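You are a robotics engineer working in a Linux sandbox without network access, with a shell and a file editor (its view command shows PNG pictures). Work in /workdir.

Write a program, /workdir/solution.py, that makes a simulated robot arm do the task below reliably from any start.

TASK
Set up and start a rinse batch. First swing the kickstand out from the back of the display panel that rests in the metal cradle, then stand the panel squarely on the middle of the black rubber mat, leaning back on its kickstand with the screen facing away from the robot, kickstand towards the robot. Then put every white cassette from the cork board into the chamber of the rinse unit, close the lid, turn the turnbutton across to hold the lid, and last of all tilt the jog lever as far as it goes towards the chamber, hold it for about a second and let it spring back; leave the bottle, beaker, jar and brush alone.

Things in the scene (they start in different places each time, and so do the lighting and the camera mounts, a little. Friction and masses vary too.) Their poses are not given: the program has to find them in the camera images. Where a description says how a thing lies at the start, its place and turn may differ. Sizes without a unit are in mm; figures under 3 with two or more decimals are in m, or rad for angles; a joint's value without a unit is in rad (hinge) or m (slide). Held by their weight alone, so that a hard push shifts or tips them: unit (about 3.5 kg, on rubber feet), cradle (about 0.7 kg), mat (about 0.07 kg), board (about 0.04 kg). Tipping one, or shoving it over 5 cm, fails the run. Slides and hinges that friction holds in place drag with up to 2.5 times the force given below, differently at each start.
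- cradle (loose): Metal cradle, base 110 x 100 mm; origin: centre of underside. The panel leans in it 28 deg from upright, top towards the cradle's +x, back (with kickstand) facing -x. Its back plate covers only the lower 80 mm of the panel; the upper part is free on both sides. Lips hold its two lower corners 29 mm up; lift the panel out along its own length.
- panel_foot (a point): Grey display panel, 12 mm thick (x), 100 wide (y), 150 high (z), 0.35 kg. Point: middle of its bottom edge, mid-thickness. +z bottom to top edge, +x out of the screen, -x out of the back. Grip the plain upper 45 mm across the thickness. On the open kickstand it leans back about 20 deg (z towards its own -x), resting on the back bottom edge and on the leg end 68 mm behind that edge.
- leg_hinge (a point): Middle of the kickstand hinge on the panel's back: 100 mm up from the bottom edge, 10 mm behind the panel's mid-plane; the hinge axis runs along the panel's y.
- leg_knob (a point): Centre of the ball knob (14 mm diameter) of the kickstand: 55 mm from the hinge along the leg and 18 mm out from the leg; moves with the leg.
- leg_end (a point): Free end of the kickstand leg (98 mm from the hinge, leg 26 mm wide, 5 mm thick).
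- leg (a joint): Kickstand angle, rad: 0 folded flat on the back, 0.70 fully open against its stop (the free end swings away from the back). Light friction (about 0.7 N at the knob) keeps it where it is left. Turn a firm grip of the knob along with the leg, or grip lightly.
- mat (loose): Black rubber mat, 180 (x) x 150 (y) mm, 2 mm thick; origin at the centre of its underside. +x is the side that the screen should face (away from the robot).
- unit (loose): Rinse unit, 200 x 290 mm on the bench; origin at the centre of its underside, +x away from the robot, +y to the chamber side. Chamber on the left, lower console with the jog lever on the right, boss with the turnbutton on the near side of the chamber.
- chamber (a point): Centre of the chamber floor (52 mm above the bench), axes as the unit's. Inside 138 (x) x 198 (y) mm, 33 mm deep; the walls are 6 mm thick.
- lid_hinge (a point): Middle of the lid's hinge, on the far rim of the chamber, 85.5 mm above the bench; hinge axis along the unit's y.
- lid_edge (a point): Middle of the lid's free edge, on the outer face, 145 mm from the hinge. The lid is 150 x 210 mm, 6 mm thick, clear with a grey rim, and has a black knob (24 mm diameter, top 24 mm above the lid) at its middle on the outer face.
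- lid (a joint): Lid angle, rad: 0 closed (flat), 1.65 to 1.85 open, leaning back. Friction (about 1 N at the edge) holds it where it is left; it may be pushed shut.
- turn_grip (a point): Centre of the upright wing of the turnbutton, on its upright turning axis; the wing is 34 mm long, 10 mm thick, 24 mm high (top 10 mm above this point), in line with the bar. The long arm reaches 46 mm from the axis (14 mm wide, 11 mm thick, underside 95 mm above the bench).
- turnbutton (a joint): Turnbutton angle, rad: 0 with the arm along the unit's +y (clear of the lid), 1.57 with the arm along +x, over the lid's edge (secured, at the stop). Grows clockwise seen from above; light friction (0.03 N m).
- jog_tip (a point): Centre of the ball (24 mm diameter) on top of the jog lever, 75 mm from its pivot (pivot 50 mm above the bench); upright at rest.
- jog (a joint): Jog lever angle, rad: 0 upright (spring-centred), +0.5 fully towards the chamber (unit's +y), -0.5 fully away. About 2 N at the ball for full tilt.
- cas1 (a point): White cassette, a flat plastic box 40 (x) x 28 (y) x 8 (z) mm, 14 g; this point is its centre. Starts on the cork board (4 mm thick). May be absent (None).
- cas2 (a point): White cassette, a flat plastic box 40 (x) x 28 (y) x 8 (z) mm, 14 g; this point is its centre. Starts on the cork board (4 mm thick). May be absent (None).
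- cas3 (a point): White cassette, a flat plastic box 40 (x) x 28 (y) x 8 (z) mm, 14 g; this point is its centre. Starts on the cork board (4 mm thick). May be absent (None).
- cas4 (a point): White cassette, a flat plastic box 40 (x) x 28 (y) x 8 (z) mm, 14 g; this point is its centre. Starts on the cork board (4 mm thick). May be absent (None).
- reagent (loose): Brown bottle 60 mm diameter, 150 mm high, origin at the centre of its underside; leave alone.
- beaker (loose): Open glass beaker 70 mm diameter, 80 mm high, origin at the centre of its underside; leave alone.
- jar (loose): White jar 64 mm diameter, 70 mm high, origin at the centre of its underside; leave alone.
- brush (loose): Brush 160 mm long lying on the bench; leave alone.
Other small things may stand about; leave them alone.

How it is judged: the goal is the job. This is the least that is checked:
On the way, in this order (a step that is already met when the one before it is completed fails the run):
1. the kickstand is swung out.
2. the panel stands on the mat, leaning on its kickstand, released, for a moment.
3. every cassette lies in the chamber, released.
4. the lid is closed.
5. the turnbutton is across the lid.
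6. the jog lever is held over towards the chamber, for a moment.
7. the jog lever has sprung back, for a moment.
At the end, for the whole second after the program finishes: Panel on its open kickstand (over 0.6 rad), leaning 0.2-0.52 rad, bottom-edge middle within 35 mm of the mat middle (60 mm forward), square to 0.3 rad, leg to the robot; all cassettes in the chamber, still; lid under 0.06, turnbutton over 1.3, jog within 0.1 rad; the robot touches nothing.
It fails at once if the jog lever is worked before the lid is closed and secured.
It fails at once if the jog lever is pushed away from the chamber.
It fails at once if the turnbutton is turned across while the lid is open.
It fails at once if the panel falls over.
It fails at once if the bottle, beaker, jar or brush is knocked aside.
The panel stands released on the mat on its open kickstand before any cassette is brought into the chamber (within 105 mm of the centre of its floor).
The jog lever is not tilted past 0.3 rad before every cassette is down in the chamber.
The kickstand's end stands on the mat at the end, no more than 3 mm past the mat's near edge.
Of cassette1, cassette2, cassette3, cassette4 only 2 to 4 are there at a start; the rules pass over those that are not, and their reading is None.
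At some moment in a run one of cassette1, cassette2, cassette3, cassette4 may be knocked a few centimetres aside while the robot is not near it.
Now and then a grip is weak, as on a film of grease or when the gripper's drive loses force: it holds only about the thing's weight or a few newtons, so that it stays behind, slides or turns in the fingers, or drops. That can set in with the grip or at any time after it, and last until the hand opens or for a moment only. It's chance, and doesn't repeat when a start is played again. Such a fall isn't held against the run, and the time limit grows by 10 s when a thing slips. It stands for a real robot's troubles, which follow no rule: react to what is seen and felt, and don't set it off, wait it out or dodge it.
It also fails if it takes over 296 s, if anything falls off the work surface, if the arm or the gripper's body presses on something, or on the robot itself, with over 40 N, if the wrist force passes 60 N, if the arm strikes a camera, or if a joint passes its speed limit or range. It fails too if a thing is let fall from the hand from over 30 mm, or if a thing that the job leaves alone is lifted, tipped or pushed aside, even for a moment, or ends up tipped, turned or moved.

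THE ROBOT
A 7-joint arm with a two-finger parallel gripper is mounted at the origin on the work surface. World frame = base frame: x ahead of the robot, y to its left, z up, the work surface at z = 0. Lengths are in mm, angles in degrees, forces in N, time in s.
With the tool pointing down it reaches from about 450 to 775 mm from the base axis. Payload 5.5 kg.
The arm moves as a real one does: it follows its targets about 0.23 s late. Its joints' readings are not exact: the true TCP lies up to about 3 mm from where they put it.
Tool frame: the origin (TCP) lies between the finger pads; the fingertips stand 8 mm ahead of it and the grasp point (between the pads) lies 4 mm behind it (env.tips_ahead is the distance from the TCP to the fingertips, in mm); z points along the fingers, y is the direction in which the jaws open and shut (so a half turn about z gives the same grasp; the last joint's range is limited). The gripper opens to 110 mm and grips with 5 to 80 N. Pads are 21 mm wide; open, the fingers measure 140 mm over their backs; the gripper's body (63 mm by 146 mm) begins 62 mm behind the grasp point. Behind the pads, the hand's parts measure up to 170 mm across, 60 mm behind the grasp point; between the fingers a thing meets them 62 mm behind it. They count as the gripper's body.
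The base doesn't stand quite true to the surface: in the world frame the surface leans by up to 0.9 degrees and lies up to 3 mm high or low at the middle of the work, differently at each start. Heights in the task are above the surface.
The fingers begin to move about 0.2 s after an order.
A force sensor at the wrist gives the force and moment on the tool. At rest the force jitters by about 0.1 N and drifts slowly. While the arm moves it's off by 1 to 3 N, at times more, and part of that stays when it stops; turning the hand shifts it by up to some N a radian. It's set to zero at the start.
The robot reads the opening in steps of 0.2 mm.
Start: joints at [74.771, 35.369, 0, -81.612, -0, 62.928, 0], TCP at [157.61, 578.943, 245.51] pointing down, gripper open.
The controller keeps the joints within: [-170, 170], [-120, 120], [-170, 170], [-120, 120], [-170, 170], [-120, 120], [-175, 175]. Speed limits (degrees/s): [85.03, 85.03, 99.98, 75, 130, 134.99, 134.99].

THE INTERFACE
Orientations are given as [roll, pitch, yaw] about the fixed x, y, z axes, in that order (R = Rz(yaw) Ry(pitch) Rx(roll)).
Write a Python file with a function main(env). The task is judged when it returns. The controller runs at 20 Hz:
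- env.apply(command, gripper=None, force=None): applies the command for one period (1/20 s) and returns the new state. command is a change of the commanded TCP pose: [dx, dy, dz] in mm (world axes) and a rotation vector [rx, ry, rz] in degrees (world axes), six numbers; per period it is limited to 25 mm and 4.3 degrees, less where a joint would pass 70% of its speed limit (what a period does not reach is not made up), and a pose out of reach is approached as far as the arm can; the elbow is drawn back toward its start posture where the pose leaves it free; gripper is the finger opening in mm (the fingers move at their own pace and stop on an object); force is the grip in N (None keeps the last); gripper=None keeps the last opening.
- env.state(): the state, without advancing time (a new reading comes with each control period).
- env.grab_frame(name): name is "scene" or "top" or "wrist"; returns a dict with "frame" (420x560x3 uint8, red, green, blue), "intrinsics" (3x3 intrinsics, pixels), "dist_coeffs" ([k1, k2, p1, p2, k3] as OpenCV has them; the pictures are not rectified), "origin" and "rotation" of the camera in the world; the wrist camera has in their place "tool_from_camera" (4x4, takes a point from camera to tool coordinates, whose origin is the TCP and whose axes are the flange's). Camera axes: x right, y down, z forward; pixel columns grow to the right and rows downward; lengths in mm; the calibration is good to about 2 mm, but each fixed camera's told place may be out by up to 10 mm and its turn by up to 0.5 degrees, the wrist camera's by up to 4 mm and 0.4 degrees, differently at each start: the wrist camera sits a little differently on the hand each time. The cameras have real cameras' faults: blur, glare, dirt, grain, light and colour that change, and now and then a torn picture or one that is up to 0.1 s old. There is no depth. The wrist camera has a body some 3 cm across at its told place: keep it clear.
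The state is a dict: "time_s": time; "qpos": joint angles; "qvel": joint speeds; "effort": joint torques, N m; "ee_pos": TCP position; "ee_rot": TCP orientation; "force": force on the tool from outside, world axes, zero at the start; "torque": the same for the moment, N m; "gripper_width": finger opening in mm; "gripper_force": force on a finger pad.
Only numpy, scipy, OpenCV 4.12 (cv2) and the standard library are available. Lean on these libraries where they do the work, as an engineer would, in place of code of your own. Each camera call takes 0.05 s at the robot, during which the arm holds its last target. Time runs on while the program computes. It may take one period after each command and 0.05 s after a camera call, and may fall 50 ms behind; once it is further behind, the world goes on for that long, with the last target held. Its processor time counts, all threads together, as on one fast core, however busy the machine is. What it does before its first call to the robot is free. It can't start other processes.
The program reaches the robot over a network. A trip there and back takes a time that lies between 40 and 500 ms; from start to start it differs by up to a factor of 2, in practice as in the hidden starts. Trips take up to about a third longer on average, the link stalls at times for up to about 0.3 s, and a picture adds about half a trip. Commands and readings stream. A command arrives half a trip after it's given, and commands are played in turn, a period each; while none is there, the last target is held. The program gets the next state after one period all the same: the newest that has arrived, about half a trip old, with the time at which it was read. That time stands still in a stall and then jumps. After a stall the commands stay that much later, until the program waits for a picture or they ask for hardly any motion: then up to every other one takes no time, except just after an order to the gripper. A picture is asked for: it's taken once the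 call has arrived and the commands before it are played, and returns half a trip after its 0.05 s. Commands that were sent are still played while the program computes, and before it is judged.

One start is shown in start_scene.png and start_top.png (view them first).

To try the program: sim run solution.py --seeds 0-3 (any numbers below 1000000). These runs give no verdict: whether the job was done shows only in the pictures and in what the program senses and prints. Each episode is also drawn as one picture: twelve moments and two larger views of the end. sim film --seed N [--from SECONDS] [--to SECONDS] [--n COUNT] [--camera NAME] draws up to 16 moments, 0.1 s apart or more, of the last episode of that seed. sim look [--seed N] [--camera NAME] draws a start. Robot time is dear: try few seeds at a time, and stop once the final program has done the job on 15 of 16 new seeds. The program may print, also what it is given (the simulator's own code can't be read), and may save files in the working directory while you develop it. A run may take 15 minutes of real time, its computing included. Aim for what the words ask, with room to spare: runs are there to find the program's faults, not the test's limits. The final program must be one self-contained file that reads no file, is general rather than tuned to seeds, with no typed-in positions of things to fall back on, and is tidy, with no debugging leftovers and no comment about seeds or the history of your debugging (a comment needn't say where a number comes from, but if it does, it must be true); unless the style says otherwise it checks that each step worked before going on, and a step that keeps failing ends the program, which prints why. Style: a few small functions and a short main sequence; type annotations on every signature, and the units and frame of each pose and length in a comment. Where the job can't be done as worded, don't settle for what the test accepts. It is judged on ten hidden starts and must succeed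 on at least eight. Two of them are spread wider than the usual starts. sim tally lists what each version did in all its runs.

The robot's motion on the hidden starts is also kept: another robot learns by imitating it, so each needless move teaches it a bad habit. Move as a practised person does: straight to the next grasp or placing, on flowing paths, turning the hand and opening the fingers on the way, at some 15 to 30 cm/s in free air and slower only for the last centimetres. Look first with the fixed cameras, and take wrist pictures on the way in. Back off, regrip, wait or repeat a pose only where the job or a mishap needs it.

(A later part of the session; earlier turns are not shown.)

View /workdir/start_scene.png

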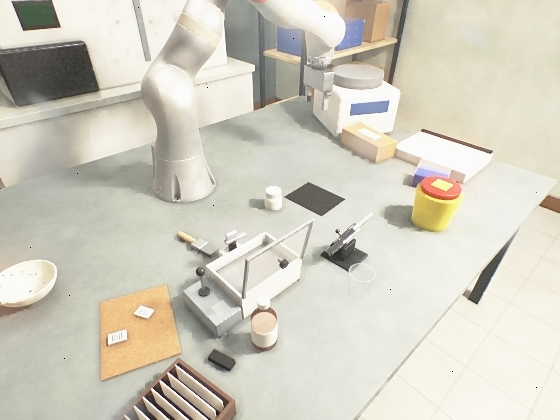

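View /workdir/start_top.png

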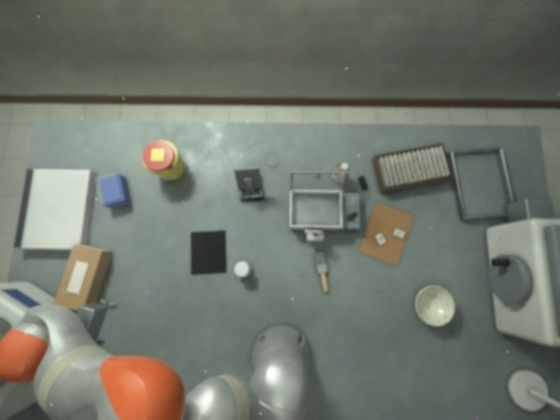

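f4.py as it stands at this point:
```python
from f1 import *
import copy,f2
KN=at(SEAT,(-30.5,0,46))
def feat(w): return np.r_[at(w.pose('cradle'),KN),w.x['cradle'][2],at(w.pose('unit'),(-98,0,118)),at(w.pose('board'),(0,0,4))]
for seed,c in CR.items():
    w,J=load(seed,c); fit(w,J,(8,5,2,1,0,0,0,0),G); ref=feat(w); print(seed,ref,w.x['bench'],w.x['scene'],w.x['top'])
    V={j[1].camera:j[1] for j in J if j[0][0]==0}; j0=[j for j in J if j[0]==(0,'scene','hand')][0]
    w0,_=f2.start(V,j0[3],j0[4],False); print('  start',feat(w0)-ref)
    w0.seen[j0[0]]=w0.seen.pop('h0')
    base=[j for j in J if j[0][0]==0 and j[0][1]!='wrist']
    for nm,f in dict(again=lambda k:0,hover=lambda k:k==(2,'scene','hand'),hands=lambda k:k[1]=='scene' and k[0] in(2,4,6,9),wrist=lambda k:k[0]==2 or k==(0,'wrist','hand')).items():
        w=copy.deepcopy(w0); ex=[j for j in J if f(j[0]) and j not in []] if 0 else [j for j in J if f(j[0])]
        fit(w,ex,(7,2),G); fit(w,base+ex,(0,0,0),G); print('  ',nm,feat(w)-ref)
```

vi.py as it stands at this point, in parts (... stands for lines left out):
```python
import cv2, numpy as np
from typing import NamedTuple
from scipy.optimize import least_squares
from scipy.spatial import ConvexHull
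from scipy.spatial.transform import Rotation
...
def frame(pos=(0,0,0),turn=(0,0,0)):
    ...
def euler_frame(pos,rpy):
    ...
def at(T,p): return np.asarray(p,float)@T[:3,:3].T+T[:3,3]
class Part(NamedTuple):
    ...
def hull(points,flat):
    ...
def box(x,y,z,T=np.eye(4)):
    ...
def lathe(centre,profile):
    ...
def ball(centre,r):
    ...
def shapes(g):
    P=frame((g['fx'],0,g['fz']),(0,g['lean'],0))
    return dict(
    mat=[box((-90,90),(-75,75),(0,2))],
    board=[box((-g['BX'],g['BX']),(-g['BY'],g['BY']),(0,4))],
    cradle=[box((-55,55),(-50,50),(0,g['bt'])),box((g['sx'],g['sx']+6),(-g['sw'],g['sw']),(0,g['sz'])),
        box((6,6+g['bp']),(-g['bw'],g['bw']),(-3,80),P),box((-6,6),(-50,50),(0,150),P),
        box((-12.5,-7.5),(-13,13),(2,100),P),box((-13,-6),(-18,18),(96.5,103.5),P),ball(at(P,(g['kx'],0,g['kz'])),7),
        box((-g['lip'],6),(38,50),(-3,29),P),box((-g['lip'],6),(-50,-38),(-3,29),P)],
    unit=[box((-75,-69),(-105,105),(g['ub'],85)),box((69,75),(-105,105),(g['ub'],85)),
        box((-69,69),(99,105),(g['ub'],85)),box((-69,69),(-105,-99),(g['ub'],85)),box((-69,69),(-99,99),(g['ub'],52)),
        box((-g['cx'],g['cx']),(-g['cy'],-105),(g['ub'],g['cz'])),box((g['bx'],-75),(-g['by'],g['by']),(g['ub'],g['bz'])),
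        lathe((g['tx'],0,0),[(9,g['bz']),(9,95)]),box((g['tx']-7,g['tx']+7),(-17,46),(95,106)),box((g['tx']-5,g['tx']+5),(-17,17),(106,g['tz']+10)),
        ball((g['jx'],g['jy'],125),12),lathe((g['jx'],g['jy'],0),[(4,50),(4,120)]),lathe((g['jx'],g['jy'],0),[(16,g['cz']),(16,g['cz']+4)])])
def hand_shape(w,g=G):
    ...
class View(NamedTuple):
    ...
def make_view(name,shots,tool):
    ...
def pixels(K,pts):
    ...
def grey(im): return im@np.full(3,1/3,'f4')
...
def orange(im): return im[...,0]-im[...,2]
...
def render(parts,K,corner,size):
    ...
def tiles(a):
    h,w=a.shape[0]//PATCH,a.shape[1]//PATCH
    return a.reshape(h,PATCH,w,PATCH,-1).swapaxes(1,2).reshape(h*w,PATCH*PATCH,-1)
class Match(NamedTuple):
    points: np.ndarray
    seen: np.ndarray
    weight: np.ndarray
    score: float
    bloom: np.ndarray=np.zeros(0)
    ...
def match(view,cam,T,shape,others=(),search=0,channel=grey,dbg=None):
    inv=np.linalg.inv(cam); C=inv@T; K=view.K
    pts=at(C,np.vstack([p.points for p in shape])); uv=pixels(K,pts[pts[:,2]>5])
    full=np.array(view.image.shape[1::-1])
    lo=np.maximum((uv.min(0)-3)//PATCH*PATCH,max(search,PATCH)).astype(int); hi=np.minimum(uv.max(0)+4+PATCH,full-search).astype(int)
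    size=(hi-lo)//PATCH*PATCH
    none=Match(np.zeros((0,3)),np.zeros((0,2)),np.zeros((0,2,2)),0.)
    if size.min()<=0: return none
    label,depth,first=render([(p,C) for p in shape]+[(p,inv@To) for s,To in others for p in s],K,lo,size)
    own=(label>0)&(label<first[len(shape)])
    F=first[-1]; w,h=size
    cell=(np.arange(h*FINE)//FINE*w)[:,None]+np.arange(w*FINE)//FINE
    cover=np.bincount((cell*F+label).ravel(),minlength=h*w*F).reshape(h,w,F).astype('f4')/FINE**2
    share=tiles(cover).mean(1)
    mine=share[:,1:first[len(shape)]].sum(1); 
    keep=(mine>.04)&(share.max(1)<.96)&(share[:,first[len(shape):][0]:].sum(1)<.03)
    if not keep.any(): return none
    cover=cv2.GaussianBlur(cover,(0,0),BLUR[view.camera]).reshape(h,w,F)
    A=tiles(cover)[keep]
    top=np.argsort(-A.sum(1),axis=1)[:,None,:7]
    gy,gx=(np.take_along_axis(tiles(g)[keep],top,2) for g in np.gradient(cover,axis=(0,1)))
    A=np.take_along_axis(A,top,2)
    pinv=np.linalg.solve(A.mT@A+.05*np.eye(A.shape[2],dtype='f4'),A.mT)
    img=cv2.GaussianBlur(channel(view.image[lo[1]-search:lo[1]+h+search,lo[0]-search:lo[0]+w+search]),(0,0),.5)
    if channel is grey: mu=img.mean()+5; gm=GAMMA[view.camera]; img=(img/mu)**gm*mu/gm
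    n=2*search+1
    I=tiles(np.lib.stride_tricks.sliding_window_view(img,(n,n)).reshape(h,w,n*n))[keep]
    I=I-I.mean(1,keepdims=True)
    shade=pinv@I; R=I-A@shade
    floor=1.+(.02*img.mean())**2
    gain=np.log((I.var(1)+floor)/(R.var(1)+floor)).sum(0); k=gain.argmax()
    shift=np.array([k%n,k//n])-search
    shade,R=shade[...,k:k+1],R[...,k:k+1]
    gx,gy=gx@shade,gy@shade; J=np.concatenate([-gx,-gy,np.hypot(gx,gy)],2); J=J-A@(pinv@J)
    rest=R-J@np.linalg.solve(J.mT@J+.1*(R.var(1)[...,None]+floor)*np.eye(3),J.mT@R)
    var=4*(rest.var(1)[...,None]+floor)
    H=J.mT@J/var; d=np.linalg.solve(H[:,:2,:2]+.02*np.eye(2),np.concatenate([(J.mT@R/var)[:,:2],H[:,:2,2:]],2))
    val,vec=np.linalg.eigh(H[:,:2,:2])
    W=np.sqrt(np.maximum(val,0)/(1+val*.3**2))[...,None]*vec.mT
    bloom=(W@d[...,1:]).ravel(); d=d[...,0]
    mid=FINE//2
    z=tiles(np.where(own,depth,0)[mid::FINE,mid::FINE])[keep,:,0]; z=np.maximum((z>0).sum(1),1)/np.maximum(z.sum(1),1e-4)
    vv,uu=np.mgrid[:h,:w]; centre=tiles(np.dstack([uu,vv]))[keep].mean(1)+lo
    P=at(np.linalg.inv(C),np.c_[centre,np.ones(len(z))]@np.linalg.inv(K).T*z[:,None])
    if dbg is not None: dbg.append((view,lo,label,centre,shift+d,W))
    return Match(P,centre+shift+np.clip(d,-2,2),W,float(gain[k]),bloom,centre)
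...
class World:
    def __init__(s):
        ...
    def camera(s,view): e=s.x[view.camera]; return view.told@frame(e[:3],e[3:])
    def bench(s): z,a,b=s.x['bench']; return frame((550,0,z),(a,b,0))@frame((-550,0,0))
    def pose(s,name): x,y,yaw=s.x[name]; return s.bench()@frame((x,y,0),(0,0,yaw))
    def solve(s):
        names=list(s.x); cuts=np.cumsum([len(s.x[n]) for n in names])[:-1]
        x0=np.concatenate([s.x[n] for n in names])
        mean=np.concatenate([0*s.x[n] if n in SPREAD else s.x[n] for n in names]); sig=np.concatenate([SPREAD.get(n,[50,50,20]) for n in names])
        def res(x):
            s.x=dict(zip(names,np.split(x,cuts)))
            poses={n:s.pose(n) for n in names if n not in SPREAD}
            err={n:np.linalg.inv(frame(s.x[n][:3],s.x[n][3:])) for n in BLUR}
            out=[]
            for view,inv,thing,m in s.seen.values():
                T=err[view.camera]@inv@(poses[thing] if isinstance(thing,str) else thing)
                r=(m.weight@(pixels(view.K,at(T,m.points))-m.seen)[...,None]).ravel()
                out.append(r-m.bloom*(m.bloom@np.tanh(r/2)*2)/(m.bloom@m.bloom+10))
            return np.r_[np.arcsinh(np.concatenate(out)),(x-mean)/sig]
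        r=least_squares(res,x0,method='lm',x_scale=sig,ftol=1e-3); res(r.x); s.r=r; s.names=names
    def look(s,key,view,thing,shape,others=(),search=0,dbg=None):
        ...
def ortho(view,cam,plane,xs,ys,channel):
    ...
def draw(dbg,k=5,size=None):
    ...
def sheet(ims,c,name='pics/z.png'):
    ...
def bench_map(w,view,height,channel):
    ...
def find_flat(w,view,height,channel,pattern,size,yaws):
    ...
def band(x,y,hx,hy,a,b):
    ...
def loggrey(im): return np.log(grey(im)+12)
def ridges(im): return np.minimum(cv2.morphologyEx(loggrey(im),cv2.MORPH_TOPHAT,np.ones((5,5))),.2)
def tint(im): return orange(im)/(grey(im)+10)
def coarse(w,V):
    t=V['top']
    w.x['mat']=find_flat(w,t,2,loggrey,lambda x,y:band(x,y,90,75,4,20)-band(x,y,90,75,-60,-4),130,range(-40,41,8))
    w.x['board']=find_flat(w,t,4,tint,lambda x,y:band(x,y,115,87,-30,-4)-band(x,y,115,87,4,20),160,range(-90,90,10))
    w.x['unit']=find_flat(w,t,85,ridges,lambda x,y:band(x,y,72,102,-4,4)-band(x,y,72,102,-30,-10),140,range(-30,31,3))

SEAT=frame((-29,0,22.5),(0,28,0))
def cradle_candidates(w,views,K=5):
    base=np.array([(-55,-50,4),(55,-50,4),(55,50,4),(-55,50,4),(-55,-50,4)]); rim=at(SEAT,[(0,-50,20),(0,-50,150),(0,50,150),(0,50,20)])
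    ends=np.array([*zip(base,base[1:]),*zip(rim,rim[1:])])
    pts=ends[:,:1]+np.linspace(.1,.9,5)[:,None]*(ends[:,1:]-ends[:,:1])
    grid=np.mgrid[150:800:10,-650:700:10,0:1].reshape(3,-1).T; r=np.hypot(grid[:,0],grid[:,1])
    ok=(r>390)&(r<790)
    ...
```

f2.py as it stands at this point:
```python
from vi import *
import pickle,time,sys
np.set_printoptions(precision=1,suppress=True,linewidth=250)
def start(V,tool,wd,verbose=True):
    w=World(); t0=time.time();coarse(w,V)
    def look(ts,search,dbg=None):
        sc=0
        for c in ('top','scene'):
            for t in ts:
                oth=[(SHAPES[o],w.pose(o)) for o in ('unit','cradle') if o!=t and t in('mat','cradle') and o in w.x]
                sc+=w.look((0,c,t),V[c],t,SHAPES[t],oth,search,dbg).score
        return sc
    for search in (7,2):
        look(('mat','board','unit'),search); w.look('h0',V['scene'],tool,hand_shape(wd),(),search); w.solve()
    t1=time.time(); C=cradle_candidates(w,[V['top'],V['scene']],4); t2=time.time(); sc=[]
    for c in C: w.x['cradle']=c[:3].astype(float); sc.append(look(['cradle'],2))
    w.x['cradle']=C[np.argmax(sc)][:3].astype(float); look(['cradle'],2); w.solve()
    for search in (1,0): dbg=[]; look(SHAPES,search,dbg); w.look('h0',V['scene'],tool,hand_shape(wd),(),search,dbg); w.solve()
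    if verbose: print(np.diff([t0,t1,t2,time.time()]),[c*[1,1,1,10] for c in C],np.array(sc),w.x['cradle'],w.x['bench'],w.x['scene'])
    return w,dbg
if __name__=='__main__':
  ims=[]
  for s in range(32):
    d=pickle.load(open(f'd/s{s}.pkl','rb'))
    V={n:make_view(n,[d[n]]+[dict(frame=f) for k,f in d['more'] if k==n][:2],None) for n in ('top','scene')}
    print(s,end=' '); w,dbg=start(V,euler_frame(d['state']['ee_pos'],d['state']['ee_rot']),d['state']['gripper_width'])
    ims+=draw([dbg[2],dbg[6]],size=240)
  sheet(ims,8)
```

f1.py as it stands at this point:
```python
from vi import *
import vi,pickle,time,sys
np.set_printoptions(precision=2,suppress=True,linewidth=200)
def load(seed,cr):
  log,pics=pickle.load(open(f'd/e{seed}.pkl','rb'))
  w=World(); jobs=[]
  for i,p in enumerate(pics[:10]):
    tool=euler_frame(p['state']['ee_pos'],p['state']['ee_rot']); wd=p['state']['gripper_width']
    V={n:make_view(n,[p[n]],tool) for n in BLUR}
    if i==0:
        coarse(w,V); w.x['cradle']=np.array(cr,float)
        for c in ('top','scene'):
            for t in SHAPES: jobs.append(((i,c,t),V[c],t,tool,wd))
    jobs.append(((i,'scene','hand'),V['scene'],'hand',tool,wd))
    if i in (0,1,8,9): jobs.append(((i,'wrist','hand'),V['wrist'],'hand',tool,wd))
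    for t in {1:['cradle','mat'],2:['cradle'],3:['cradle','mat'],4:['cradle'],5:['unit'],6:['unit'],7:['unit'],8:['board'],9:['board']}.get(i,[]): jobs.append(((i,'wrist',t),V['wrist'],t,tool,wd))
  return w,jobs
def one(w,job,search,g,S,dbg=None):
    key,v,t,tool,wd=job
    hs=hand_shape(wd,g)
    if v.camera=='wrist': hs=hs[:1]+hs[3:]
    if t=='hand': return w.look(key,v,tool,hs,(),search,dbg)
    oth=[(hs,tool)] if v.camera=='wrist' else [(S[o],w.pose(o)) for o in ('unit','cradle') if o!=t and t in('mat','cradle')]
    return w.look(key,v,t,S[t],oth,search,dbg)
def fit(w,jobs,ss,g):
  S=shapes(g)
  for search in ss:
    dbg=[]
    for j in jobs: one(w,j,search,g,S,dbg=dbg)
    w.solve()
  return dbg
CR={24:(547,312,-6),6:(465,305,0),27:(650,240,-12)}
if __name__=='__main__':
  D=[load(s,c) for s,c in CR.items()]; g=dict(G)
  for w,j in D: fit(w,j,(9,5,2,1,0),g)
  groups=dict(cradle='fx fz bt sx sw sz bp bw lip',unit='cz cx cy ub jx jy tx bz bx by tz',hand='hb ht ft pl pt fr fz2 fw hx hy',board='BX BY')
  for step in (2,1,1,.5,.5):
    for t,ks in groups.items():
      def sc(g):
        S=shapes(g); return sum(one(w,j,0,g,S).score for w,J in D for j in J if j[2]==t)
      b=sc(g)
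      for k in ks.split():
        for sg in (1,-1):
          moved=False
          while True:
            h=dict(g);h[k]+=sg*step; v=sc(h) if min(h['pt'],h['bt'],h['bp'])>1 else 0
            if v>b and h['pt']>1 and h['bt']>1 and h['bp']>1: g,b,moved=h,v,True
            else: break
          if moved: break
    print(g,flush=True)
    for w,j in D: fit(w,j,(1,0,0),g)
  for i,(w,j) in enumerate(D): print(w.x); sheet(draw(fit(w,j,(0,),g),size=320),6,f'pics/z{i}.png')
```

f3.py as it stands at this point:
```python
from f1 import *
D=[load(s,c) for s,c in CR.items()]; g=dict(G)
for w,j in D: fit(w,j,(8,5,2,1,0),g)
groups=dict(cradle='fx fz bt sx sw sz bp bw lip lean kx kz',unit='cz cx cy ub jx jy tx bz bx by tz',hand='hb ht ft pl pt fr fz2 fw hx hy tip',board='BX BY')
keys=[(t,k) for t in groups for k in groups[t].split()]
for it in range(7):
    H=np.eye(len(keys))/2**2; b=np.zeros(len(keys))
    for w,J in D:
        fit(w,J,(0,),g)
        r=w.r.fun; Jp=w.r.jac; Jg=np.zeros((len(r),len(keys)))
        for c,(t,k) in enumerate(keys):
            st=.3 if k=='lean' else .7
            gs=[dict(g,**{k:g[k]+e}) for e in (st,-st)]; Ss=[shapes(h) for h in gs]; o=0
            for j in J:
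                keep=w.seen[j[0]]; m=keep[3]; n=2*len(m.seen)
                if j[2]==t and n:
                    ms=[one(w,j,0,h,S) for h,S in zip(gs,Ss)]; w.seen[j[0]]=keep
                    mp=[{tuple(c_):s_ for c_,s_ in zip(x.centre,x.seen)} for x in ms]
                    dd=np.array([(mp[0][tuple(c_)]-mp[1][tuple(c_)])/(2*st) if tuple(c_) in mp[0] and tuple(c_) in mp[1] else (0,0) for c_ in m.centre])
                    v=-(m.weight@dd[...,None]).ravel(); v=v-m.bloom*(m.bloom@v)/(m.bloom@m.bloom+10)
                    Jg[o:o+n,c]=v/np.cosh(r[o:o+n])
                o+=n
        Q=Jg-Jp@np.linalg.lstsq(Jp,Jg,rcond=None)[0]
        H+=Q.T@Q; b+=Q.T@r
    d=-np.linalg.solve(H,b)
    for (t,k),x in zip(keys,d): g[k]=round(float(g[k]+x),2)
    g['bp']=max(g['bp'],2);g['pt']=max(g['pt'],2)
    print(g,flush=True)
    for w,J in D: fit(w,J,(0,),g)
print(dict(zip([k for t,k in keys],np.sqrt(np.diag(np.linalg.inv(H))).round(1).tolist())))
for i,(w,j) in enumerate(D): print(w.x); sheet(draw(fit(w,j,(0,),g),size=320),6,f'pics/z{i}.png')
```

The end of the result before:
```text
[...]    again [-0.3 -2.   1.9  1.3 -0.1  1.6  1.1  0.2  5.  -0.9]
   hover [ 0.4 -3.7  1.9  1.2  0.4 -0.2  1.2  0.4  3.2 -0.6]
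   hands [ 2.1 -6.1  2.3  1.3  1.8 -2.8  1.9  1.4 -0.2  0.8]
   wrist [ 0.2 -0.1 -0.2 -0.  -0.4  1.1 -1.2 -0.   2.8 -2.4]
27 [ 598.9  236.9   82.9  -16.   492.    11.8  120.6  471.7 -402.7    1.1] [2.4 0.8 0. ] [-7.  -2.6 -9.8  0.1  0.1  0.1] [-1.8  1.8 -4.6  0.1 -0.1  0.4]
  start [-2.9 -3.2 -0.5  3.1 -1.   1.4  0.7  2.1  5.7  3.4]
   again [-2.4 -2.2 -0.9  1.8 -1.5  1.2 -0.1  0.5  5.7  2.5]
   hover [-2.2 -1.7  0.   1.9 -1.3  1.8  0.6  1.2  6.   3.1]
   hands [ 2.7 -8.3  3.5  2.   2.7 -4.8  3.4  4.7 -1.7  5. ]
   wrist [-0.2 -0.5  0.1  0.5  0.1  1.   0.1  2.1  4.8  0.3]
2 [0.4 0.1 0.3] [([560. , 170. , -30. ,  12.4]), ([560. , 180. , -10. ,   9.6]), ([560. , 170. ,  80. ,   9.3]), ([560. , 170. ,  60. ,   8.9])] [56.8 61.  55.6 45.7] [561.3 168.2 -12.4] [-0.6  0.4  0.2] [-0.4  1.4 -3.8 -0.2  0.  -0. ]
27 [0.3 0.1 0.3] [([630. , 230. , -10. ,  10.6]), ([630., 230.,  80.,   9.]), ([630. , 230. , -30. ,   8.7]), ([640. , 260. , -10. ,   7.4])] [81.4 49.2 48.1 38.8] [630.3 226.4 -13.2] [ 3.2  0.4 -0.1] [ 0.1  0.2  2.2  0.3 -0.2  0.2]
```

```bash
cd /workdir; cat > f5.py <<'E'
from f1 import *
import copy,f2
ims=[]
for seed,c in CR.items():
    w,J=load(seed,c); fit(w,J,(8,5,2,1,0,0,0,0),G); print(seed)
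    for j in J:
        if j[1].camera=='wrist' and j[2]!='cradle': continue
        dbg=[];m=one(w,j,0,G,SHAPES,dbg); v=j[1]
        T=j[3] if j[2]=='hand' else w.pose(j[2]); uv=pixels(v.K,at(np.linalg.inv(w.camera(v))@T,m.points)); c=uv-uv.mean(0)
        A=np.zeros((len(uv),2,4));A[:,0,0]=1;A[:,1,1]=1;A[:,:,2]=c/100;A[:,:,3]=c[:,::-1]*[-1,1]*np.pi/180
        A=np.c_[(m.weight@A).reshape(-1,4),m.bloom]; b=(m.weight@(m.seen-uv)[...,None]).ravel()
        x=least_squares(lambda x:np.r_[np.arcsinh(A@x-b),x[4]*3],np.zeros(5)).x
        print('  ',j[0],x,len(uv))
        if j[2]=='cradle' and v.camera!='wrist':
            view,lo,label,centre,d,W=dbg[0]; im=draw(dbg,size=640)[0]; k=640/max(label.shape)*FINE
            for c_,d_,W_ in zip(centre,d,W):
                p=(c_-lo+.5)*k; e=W_.T@W_@d_*.09; cv2.line(im,p.astype(int),(p+e*k*4).astype(int),(0,255,0),2); cv2.circle(im,p.astype(int),3,(255,0,0),-1)
            ims.append(im)
sheet(ims[::2]+ims[1::2],3)
E
OMP_NUM_THREADS=1 python3 f5.py
```

View /workdir/pics/z.png

```text
24
   (0, 'top', 'mat') [ 0.2  0.   1.8 -0.5 -0.1] 17
   (0, 'top', 'board') [-0.1  0.1  1.6  0.1  0. ] 22
   (0, 'top', 'cradle') [ 0.3 -0.1  4.9 -2.1 -0. ] 19
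   (0, 'top', 'unit') [-0.3 -0.   0.4 -0.2 -0. ] 36
   (0, 'scene', 'mat') [-0.6 -0.1 -1.7 -0.7  0. ] 12
   (0, 'scene', 'board') [ 0.  -0.6 -0.3 -0.1 -0.4] 35
   (0, 'scene', 'cradle') [ 0.2 -0.4  1.2 -1.4 -0.1] 24
   (0, 'scene', 'unit') [ 0.   0.   0.4 -0.5 -0.1] 76
   (0, 'scene', 'hand') [ 0.2  0.2  0.2 -0.2  0.1] 29
   (1, 'scene', 'hand') [ 0.2  0.1 -0.7  0.4  0.2] 38
   (1, 'wrist', 'cradle') [-0.6 -0.7  0.2  0.   0.3] 56
   (2, 'scene', 'hand') [ 0.4 -0.  -0.8  0.8  0.1] 38
   (2, 'wrist', 'cradle') [-0.3  0.8 -1.5 -0.3 -0.1] 67
   (3, 'scene', 'hand') [ 0.3 -0.1  0.9  0.3  0.3] 40
   (3, 'wrist', 'cradle') [ 0.1  0.6  0.8 -0.1  0.1] 61
   (4, 'scene', 'hand') [ 0.  -0.   1.2  0.1  0.2] 41
   (4, 'wrist', 'cradle') [-0.2  0.1  0.  -0.  -0.4] 55
   (5, 'scene', 'hand') [-0.2  0.4 -0.7  0.4  0.3] 46
   (6, 'scene', 'hand') [-0.3  0.3 -0.7  0.2  0.2] 41
   (7, 'scene', 'hand') [-0.1 -0.  -0.2  0.1  0.2] 44
   (8, 'scene', 'hand') [ 0.2 -0.   0.1  0.2  0.2] 56
   (9, 'scene', 'hand') [-0.1 -0.1 -0.2 -0.5  0.2] 49
6
   (0, 'top', 'mat') [ 0.  -0.1  2.3 -0.2 -0.1] 15
   (0, 'top', 'board') [ 0.1 -0.1  0.9 -0.1 -0.1] 22
   (0, 'top', 'cradle') [ 0.1 -0.2  4.1 -1.1 -0.1] 20
   (0, 'top', 'unit') [-0.3  0.3 -0.8 -0.1 -0.3] 43
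   (0, 'scene', 'mat') [ 0.3  0.3 -0.  -0.3  0. ] 16
   (0, 'scene', 'board') [-0.1 -0.4 -0.4 -0.7 -0.2] 32
   (0, 'scene', 'cradle') [-0.2  0.   0.6 -0.1  0.2] 21
   (0, 'scene', 'unit') [ 0.1  0.1  0.7 -0.3 -0.2] 81
   (0, 'scene', 'hand') [ 0.2 -0.2  0.6 -0.2  0.1] 26
   (1, 'scene', 'hand') [-0.1  0.1 -0.7  0.2  0.2] 37
   (1, 'wrist', 'cradle') [-0.2  0.1  0.4 -0.1 -0.1] 60
   (2, 'scene', 'hand') [-0.1 -0.1 -0.  -0.1  0.2] 37
   (2, 'wrist', 'cradle') [ 0.1 -0.2 -0.2 -0.  -0.2] 71
   (3, 'scene', 'hand') [0.3 0.1 1.3 0.3 0.4] 40
   (3, 'wrist', 'cradle') [ 0.1 -0.1 -0.2  0.3 -0.5] 77
   (4, 'scene', 'hand') [ 0.1 -0.1  2.   0.2  0.4] 32
   (4, 'wrist', 'cradle') [ 0.1  0.   1.2 -0.2 -0.2] 70
   (5, 'scene', 'hand') [-0.2  0.  -0.5 -0.   0.1] 47
   (6, 'scene', 'hand') [-0.2 -0.  -1.1 -0.2  0.1] 45
   (7, 'scene', 'hand') [ 0.1  0.1 -0.8 -0.2  0.3] 42
   (8, 'scene', 'hand') [ 0.  -0.1  0.1 -0.2  0.1] 52
   (9, 'scene', 'hand') [ 0.1 -0.  -0.  -0.2 -0.1] 49
27
   (0, 'top', 'mat') [ 0.   0.1  0.6  0.1 -0.1] 18
   (0, 'top', 'board') [-0.   0.1  2.9 -0.  -0. ] 23
   (0, 'top', 'cradle') [ 0.1 -0.4  5.3  0.4  0.1] 17
   (0, 'top', 'unit') [ 0.  -0.1 -0.5 -0.3  0. ] 42
   (0, 'scene', 'mat') [ 0.   0.2 -1.5  0.3  0. ] 13
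   (0, 'scene', 'board') [ 0.2  0.4  1.7  0.1 -0. ] 35
   (0, 'scene', 'cradle') [-0.   0.   1.7 -1.8  0.3] 26
   (0, 'scene', 'unit') [-0.2  0.1  1.2 -0.1 -0.1] 90
   (0, 'scene', 'hand') [ 0.  -0.5  1.6 -0.4  0.1] 25
   (1, 'scene', 'hand') [-0.1  0.  -0.1 -0.1  0.4] 42
   (1, 'wrist', 'cradle') [ 0.  -0.2 -1.1  0.1 -0.5] 51
   (2, 'scene', 'hand') [-0.2 -0.3  0.1 -0.1  0.2] 41
   (2, 'wrist', 'cradle') [ 0.1 -0.1 -0.3 -0.2 -0.2] 74
   (3, 'scene', 'hand') [ 0.3  0.2  0.3 -0.1  0.3] 44
   (3, 'wrist', 'cradle') [-0.1 -0.3  2.   0.4 -0.2] 63
   (4, 'scene', 'hand') [ 0.3 -0.  -0.4  0.4  0.1] 45
   (4, 'wrist', 'cradle') [ 0.4  0.   0.6  0.2 -0.5] 65
   (5, 'scene', 'hand') [-0.1  0.2 -0.6  0.4  0.2] 51
   (6, 'scene', 'hand') [-0.3  0.  -1.7 -0.1  0.3] 44
   (7, 'scene', 'hand') [ 0.  -0.1  0.   0.9  0.1] 48
   (8, 'scene', 'hand') [ 0.2 -0.1 -0.4  0.2 -0. ] 65
   (9, 'scene', 'hand') [ 0.2 -0.1 -0.8  0.   0. ] 56
```

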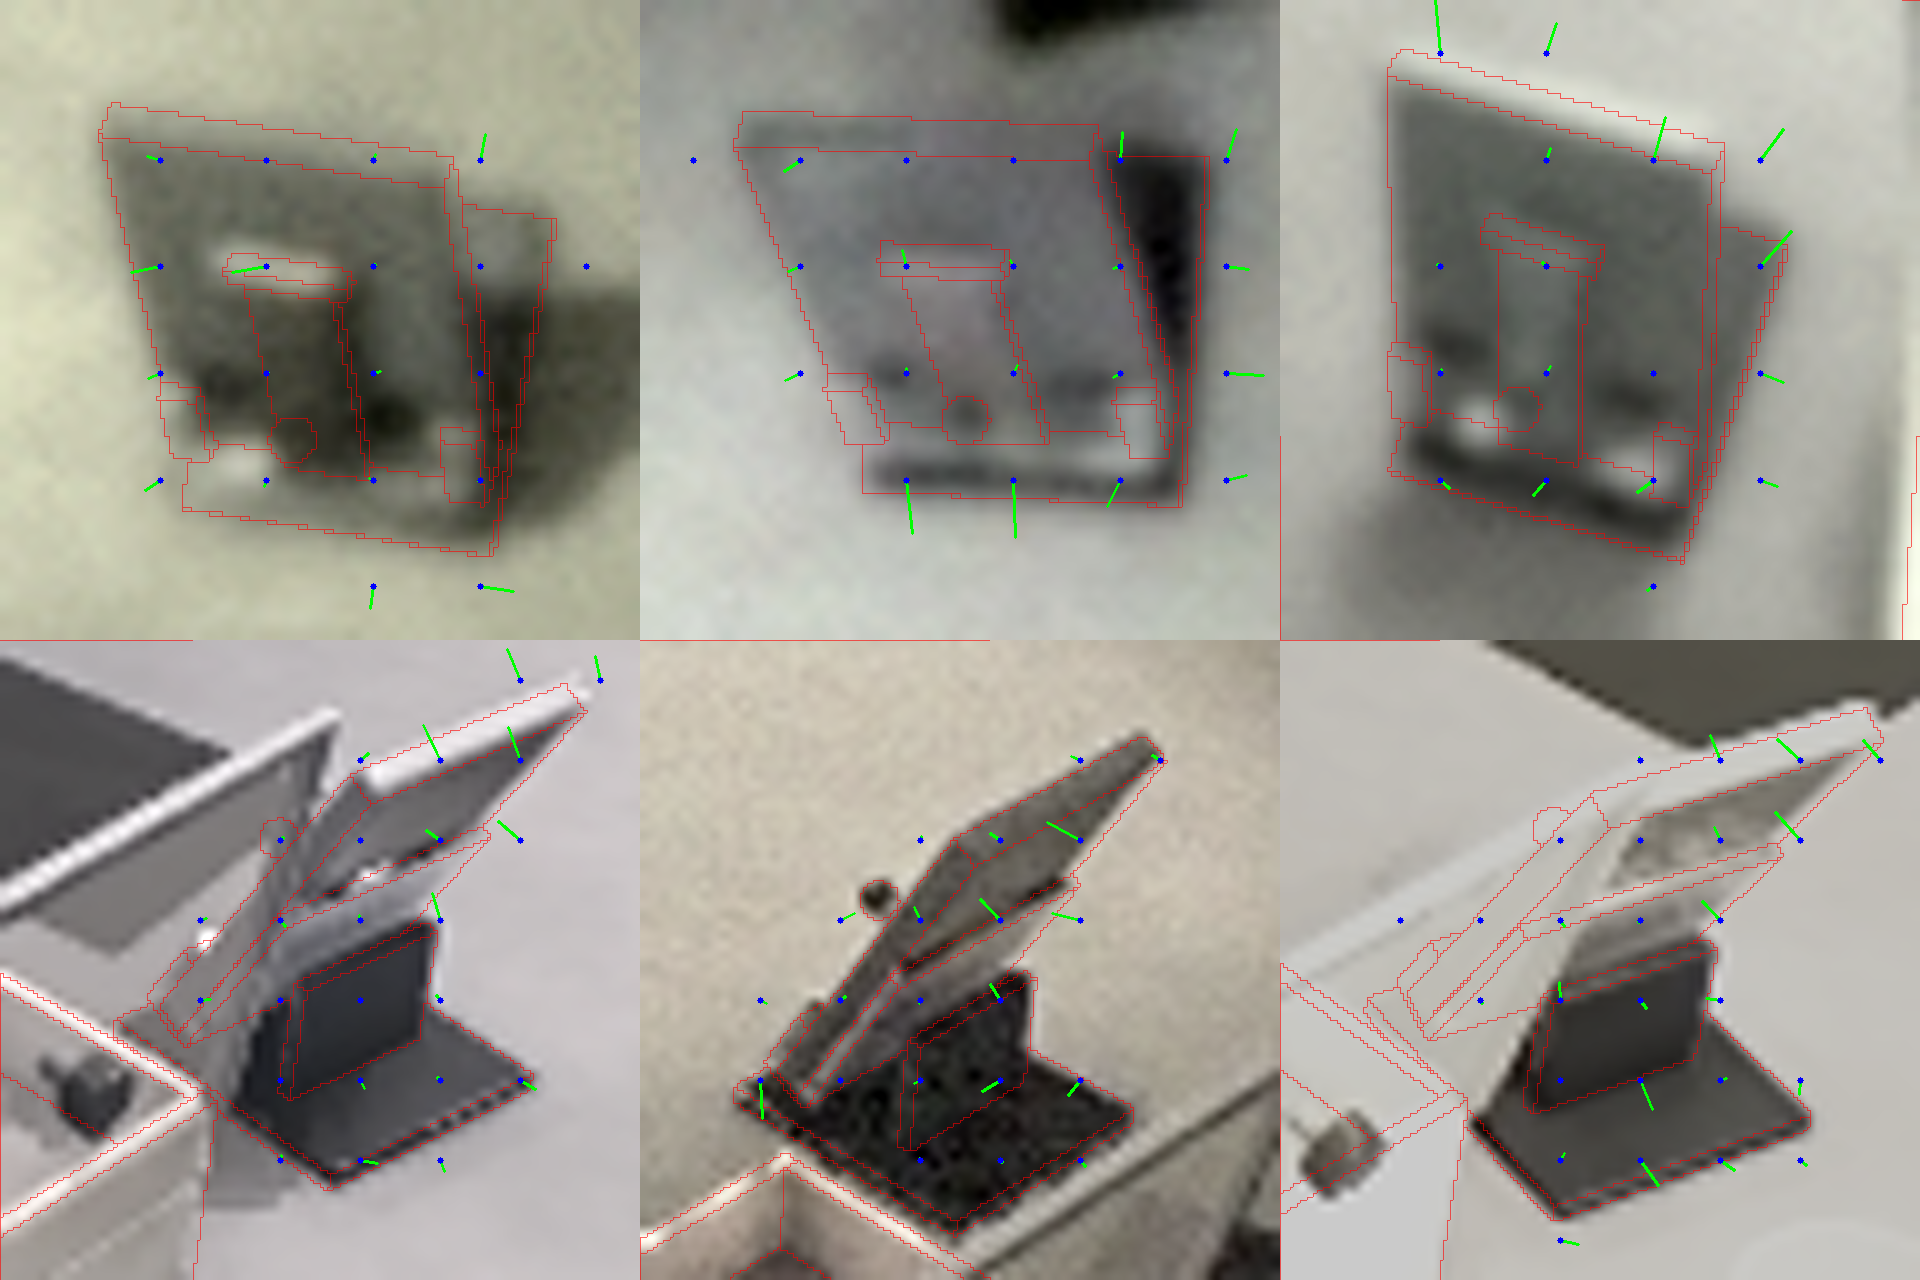

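```bash
cd /workdir; python3 - <<'E'
s=open('vi.py').read()
s=s.replace("SEAT=frame(","""LID_SWEEP=[hull(np.array([(75-r*np.cos(a)+t,y,85+r*np.sin(a)) for r,a,t in ((0,0,-3),(0,0,7),(150,1.65,0),(150,1.85,6)) for y in (-105,105)]),False)]
SEAT=frame(""")
s=s.replace("bloom=(W@d[...,1:]).ravel(); d=d[...,0]","""slack=np.c_[.3*(W@d[...,1:]).ravel(),]; d=d[...,0]""")
s=s.replace("    if dbg is not None: dbg.append","    slack=np.c_[slack,.02*(W@(centre-centre.mean(0))[...,None]).ravel()*(view.camera!='wrist')]\n    if dbg is not None: dbg.append")
s=s.replace("float(gain[k]),bloom,centre)","float(gain[k]),slack,centre)").replace("bloom: np.ndarray=np.zeros(0)","bloom: np.ndarray=np.zeros((0,2))")
s=s.replace("out.append(r-m.bloom*(m.bloom@np.tanh(r/2)*2)/(m.bloom@m.bloom+10))","out.append(r-m.bloom@(fix[id(m)]@(2*np.tanh(r/2))))")
s=s.replace("        def res(x):","        fix={id(m):np.linalg.solve(m.bloom.T@m.bloom+np.eye(2),m.bloom.T) for *_,m in s.seen.values()}\n        def res(x):")
open('vi.py','w').write(s)
s=open('f2.py').read()
s=s.replace("                sc+=w.look","                if t!='unit': oth.append((LID_SWEEP,w.pose('unit')))\n                sc+=w.look")
s=s.replace("    for c in C: w.x['cradle']=c[:3].astype(float); sc.append(look(['cradle'],2))\n    w.x['cradle']=C[np.argmax(sc)][:3].astype(float); look(['cradle'],2); w.solve()","    w.x['cradle']=C[0][:3].astype(float)\n    for search in (2,1): look(['cradle'],search); w.solve()")
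s=s.replace("    return w,dbg","    w.relook=look\n    return w,dbg")
open('f2.py','w').write(s)
s=open('f1.py').read()
s=s.replace("    return w.look(key,v,t,S[t]","    if t!='unit' and v.camera!='wrist': oth.append((LID_SWEEP,w.pose('unit')))\n    return w.look(key,v,t,S[t]")
open('f1.py','w').write(s)
E
cat > f6.py <<'E'
from f2 import *
import vi
np.set_printoptions(precision=2)
W=[]
for s in range(0,32,2):
    d=pickle.load(open(f'd/s{s}.pkl','rb'))
    V={n:make_view(n,[d[n]]+[dict(frame=f) for k,f in d['more'] if k==n][:2],None) for n in ('top','scene')}
    W.append(start(V,euler_frame(d['state']['ee_pos'],d['state']['ee_rot']),d['state']['gripper_width'],False)[0])
for gm in (1,1.4,1.8,2.2):
  for bt,bs in ((1.,.4),(1.3,.55),(1.6,.7),(1.9,.9)):
    GAMMA.update(top=gm,scene=gm);BLUR.update(top=bt,scene=bs); R={}
    for w in W:
        w.relook(SHAPES,0)
        for k,(v,inv,t,m) in w.seen.items():
            if k=='h0' or not len(m.seen): continue
            r=(m.weight@(m.seen-m.centre)[...,None]).ravel()
            R.setdefault(k[1:],[]).append((m.score,*(np.linalg.solve(m.bloom.T@m.bloom+np.eye(2),m.bloom.T@r)*[.3,2]),np.mean(np.arcsinh(r)**2)))
    print(gm,bt,bs,*[f'{k[0][0]}{k[1][:2]} {np.mean(v,0)}' for k,v in R.items() if k[1]!='board'])
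E
OMP_NUM_THREADS=1 python3 f6.py
```

```text
1 1.0 0.4 tma [59.86  0.2  -0.46  0.72] tun [77.79  0.02 -0.04  0.72] sma [40.14  0.   -0.23  0.54] sun [107.33  -0.11   0.13   0.73] tcr [34.92 -0.06  1.81  0.68] scr [32.52 -0.02  0.82  0.74]
1 1.3 0.55 tma [64.93  0.11 -1.01  0.61] tun [79.13 -0.14 -0.38  0.8 ] sma [43.78 -0.02 -0.27  0.51] sun [120.03  -0.14   0.12   0.75] tcr [36.88 -0.1   1.43  0.64] scr [35.65 -0.01  0.52  0.78]
1 1.6 0.7 tma [62.44  0.01 -1.51  0.82] tun [75.65 -0.25 -0.62  0.89] sma [41.   -0.05 -0.41  0.61] sun [125.51  -0.19   0.12   0.77] tcr [37.09 -0.09  1.24  0.65] scr [36.42  0.    0.25  0.8 ]
1 1.9 0.9 tma [56.32  0.01 -1.83  1.19] tun [70.75 -0.32 -0.63  0.9 ] sma [35.97 -0.09 -0.86  0.73] sun [125.56  -0.25   0.07   0.81] tcr [36.21 -0.04  1.09  0.69] scr [35.62  0.05  0.17  0.8 ]
1.4 1.0 0.4 tma [66.49  0.08 -0.06  0.47] tun [82.53 -0.04 -0.02  0.75] sma [41.18 -0.04 -0.12  0.55] sun [111.22  -0.12   0.1    0.75] tcr [35.85 -0.11  1.92  0.72] scr [33.12 -0.05  0.92  0.76]
1.4 1.3 0.55 tma [71.57 -0.03 -0.52  0.33] tun [83.23 -0.22 -0.37  0.86] sma [44.91 -0.06 -0.2   0.54] sun [124.77  -0.15   0.09   0.77] tcr [37.93 -0.17  1.62  0.7 ] scr [36.36 -0.05  0.63  0.81]
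1.4 1.6 0.7 tma [64.61 -0.12 -0.86  0.7 ] tun [78.72 -0.34 -0.62  0.96] sma [41.71 -0.09 -0.31  0.64] sun [130.16  -0.21   0.09   0.8 ] tcr [38.21 -0.17  1.48  0.71] scr [37.08 -0.05  0.39  0.83]
1.4 1.9 0.9 tma [56.31 -0.14 -1.04  1.19] tun [73.14 -0.41 -0.62  0.97] sma [36.4  -0.1  -0.78  0.74] sun [129.38  -0.27   0.04   0.84] tcr [37.39 -0.12  1.36  0.75] scr [36.21 -0.01  0.29  0.83]
1.8 1.0 0.4 tma [66.97 -0.03  0.31  0.44] tun [84.8  -0.1  -0.01  0.77] sma [41.1  -0.08 -0.    0.56] sun [113.22  -0.13   0.08   0.75] tcr [35.65 -0.16  2.06  0.75] scr [33.01 -0.09  1.02  0.78]
1.8 1.3 0.55 tma [69.65 -0.14 -0.05  0.41] tun [84.68 -0.29 -0.36  0.91] sma [44.57 -0.1  -0.12  0.59] sun [127.05  -0.17   0.06   0.79] tcr [37.68 -0.23  1.8   0.75] scr [36.19 -0.09  0.75  0.83]
1.8 1.6 0.7 tma [61.82 -0.23 -0.3   0.82] tun [79.5  -0.42 -0.61  1.  ] sma [41.28 -0.12 -0.26  0.67] sun [132.03  -0.23   0.07   0.82] tcr [37.98 -0.24  1.74  0.77] scr [36.85 -0.09  0.54  0.86]
1.8 1.9 0.9 tma [54.01 -0.27 -0.28  1.3 ] tun [73.62 -0.5  -0.61  1.  ] sma [36.11 -0.11 -0.73  0.74] sun [130.4   -0.29   0.02   0.86] tcr [37.28 -0.2   1.64  0.8 ] scr [35.98 -0.06  0.41  0.85]
2.2 1.0 0.4 tma [62.51 -0.13  0.64  0.6 ] tun [85.71 -0.15 -0.01  0.79] sma [40.35 -0.11  0.12  0.58] sun [114.31  -0.15   0.05   0.76] tcr [34.86 -0.2   2.2   0.78] scr [32.48 -0.12  1.12  0.8 ]
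2.2 1.3 0.55 tma [63.18 -0.24  0.4   0.67] tun [84.78 -0.35 -0.36  0.95] sma [43.43 -0.14 -0.07  0.66] sun [128.09  -0.19   0.03   0.8 ] tcr [36.76 -0.29  1.98  0.79] scr [35.51 -0.13  0.86  0.84]
2.2 1.6 0.7 tma [57.37 -0.33  0.24  1.02] tun [79.17 -0.49 -0.61  1.04] sma [40.29 -0.14 -0.3   0.71] sun [132.48  -0.25   0.05   0.84] tcr [37.07 -0.3   1.98  0.81] scr [36.12 -0.13  0.69  0.88]
2.2 1.9 0.9 tma [50.98 -0.37  0.42  1.44] tun [73.19 -0.57 -0.6   1.02] sma [35.45 -0.12 -0.69  0.76] sun [130.04  -0.31   0.     0.87] tcr [36.48 -0.27  1.92  0.84] scr [35.3  -0.1   0.53  0.87]
```

```bash
cd /workdir; sed -i "s/^GAMMA=.*/GAMMA=dict(top=1.,scene=1.,wrist=1.)/; s/^BLUR=.*/BLUR=dict(top=1.25,scene=.65,wrist=.9)/" vi.py
sed -i "s/v=v-m.bloom\*(m.bloom@v)\/(m.bloom@m.bloom+10)/v=v-m.bloom@np.linalg.solve(m.bloom.T@m.bloom+np.eye(2),m.bloom.T@v)/; s/d=-np.linalg.solve(H,b)/d=-2*np.linalg.solve(H,b)/; s/range(7)/range(6)/; s/'fx fz bt sx sw sz bp bw lip lean kx kz'/'fx fz bt sx sw sz bp bw lip kx kz bh lw ld'/" f3.py
sed -i "s/box((6,6+g\['bp'\]),(-g\['bw'\],g\['bw'\]),(-3,80),P)/box((6,6+g['bp']),(-g['bw'],g['bw']),(-3,g['bh']),P),box((-g['lip'],6),(-g['lw'],g['lw']),(-g['ld'],0),P)/; s/'lean':28/'lean':28,'bh':80,'lw':50,'ld':5/" vi.py
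(OMP_NUM_THREADS=1 python3 f4.py > o4.txt &) ; OMP_NUM_THREADS=1 python3 f3.py | tail -6; cat o4.txt
```

```text
{'fx': -28.75, 'fz': 23.26, 'bt': 7.01, 'sx': 10.71, 'sw': 30.58, 'sz': 56.71, 'bp': 2.99, 'bw': 49.21, 'lip': 13.62, 'cz': 49.37, 'cx': 74.59, 'cy': 182.61, 'ub': 7.97, 'jx': -30.72, 'jy': -144.97, 'tx': -97.94, 'bz': 58.34, 'bx': -124.79, 'by': 32.34, 'tz': 117.89, 'hb': -69.18, 'ht': -138.53, 'ft': 14.33, 'pl': -18.09, 'pt': 3.25, 'fr': 50.4, 'fz2': -168.75, 'fw': 10.31, 'hx': 24.56, 'hy': 71.64, 'BX': 114.64, 'BY': 84.62, 'lean': 28, 'bh': 83.44, 'lw': 49.58, 'ld': 6.26, 'kx': -30.54, 'kz': 46.53, 'tip': 8.36}
{'fx': -28.75, 'fz': 23.41, 'bt': 6.82, 'sx': 10.53, 'sw': 30.58, 'sz': 56.86, 'bp': 2.09, 'bw': 50.0, 'lip': 13.7, 'cz': 49.28, 'cx': 74.6, 'cy': 182.66, 'ub': 7.96, 'jx': -30.69, 'jy': -145.01, 'tx': -97.97, 'bz': 58.29, 'bx': -124.8, 'by': 32.32, 'tz': 117.74, 'hb': -69.03, 'ht': -138.43, 'ft': 14.31, 'pl': -17.96, 'pt': 3.23, 'fr': 50.46, 'fz2': -168.48, 'fw': 10.34, 'hx': 24.55, 'hy': 71.67, 'BX': 114.58, 'BY': 84.53, 'lean': 28, 'bh': 84.19, 'lw': 49.9, 'ld': 6.35, 'kx': -30.51, 'kz': 46.67, 'tip': 8.44}
{'fx': 0.1, 'fz': 0.1, 'bt': 0.2, 'sx': 0.5, 'sw': 0.6, 'sz': 0.8, 'bp': 0.6, 'bw': 0.5, 'lip': 0.1, 'kx': 0.2, 'kz': 0.4, 'bh': 0.9, 'lw': 0.5, 'ld': 0.3, 'cz': 0.2, 'cx': 0.2, 'cy': 0.1, 'ub': 0.3, 'jx': 0.1, 'jy': 0.1, 'tx': 0.1, 'bz': 0.4, 'bx': 0.3, 'by': 0.1, 'tz': 0.4, 'hb': 0.1, 'ht': 0.1, 'ft': 0.0, 'pl': 0.1, 'pt': 0.0, 'fr': 0.1, 'fz2': 0.4, 'fw': 0.0, 'hx': 0.1, 'hy': 0.1, 'tip': 0.1, 'BX': 0.1, 'BY': 0.1}
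{'top': array([ 6.76, -5.67, -7.71,  0.25,  0.21,  0.16]), 'scene': array([-3.88,  3.69, -9.37,  0.31,  0.33,  0.  ]), 'wrist': array([ 1.36,  0.93, -0.45, -0.24,  0.29,  0.05]), 'bench': array([ 1.01,  0.71, -0.78]), 'mat': array([355.45, 372.28,   5.93]), 'board': array([ 530.03, -288.52,   30.03]), 'unit': array([524.71,  68.91,  -0.62]), 'cradle': array([545.76, 311.81,  -7.6 ])}
{'top': array([ 1.27, -2.19, -2.69,  0.11, -0.13,  0.13]), 'scene': array([ 0.03,  3.76, -1.24,  0.02,  0.05,  0.31]), 'wrist': array([-3.03, -2.8 ,  2.74,  0.02,  0.35, -0.08]), 'bench': array([1.18, 0.32, 0.95]), 'mat': array([654.59, 274.31,  16.42]), 'board': array([ 407.45, -310.88,   12.87]), 'unit': array([583.52,  51.9 ,  -1.8 ]), 'cradle': array([463.55, 304.36,  -1.9 ])}
{'top': array([-1.73,  1.39, -5.64,  0.03, -0.13,  0.36]), 'scene': array([-7.68, -1.8 , -8.89,  0.11,  0.09,  0.13]), 'wrist': array([-3.37, -1.69, -1.13, -0.13,  0.03, -0.08]), 'bench': array([ 1.58,  0.58, -0.39]), 'mat': array([492.8 , 472.47,   1.1 ]), 'board': array([ 471.8 , -402.83,   18.04]), 'unit': array([590.15,   8.32,  -2.74]), 'cradle': array([632.59, 228.26, -16.08])}
24 [ 510.7  315.3   82.2   -7.7  425.5   68.2  118.8  530.  -288.5    1.3] [ 1.2  0.7 -0.6] [ -3.5   2.6 -10.5   0.3   0.3   0. ] [ 6.5 -5.7 -8.   0.2  0.2  0.2]
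  start [-9.1  6.2 -2.5  2.6 -8.1  6.7 -1.  -7.8  9.4  0.5]
   again [-8.6  5.7 -1.8  2.7 -7.4  6.3 -0.3 -6.6  9.2  0.9]
   hover [-6.4  3.8 -1.8  2.8 -5.1  4.4 -0.6 -3.7  7.4  0.5]
   hands [-1.9 -1.5 -1.   2.8 -1.3 -1.2 -0.4  0.2  0.6 -0.1]
   wrist [-0.4 -0.  -1.8  0.7 -1.  -0.4 -1.5  0.5  1.5 -1.6]
6 [ 430.5  305.1   84.    -1.8  487.9   54.2  121.4  407.6 -310.9    6.3] [1.7 0.4 1.2] [ 0.3  3.2 -2.2  0.   0.   0.3] [ 1.3 -2.3 -3.4  0.1 -0.1  0.1]
  start [-1.7 -0.8 -0.9  1.3 -1.7  1.9 -0.7 -0.5  3.2 -1.5]
   again [-1.5 -0.8 -0.7  1.3 -1.4  1.8 -0.6 -0.8  3.3 -1.4]
   hover [-1.3 -1.4 -0.7  1.3 -1.4  1.3 -0.6 -0.5  2.8 -1.3]
   hands [-0.2 -2.8 -0.8  1.2 -0.3 -0.7 -0.4  0.1  0.2 -0.6]
   wrist [-0.2 -0.   0.2 -0.2 -1.1  1.1 -1.  -1.4  2.2 -1.9]
27 [ 598.8  237.    83.   -16.2  491.8   11.7  120.7  471.8 -402.8    1.2] [2.5 0.8 0. ] [-7.5 -1.7 -9.6  0.1  0.1  0.1] [-1.4  1.7 -5.2  0.1 -0.1  0.3]
  start [-1.7 -2.1 -1.5  1.7 -1.3  1.4 -1.   1.3  4.5  1.6]
   again [-2.2 -1.9 -1.8  1.6 -1.7  1.2 -1.2  1.3  4.4  1.5]
   hover [-2.4 -0.2 -1.3  1.6 -1.8  2.7 -0.8  1.6  5.9  1.8]
   hands [ 1.5 -5.6  0.9  2.   0.8 -2.4  0.4  2.9 -0.6  1.7]
   wrist [ 0.3 -0.9 -0.5  0.7  0.1  1.4 -1.1  2.4  4.5 -1.1]
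```

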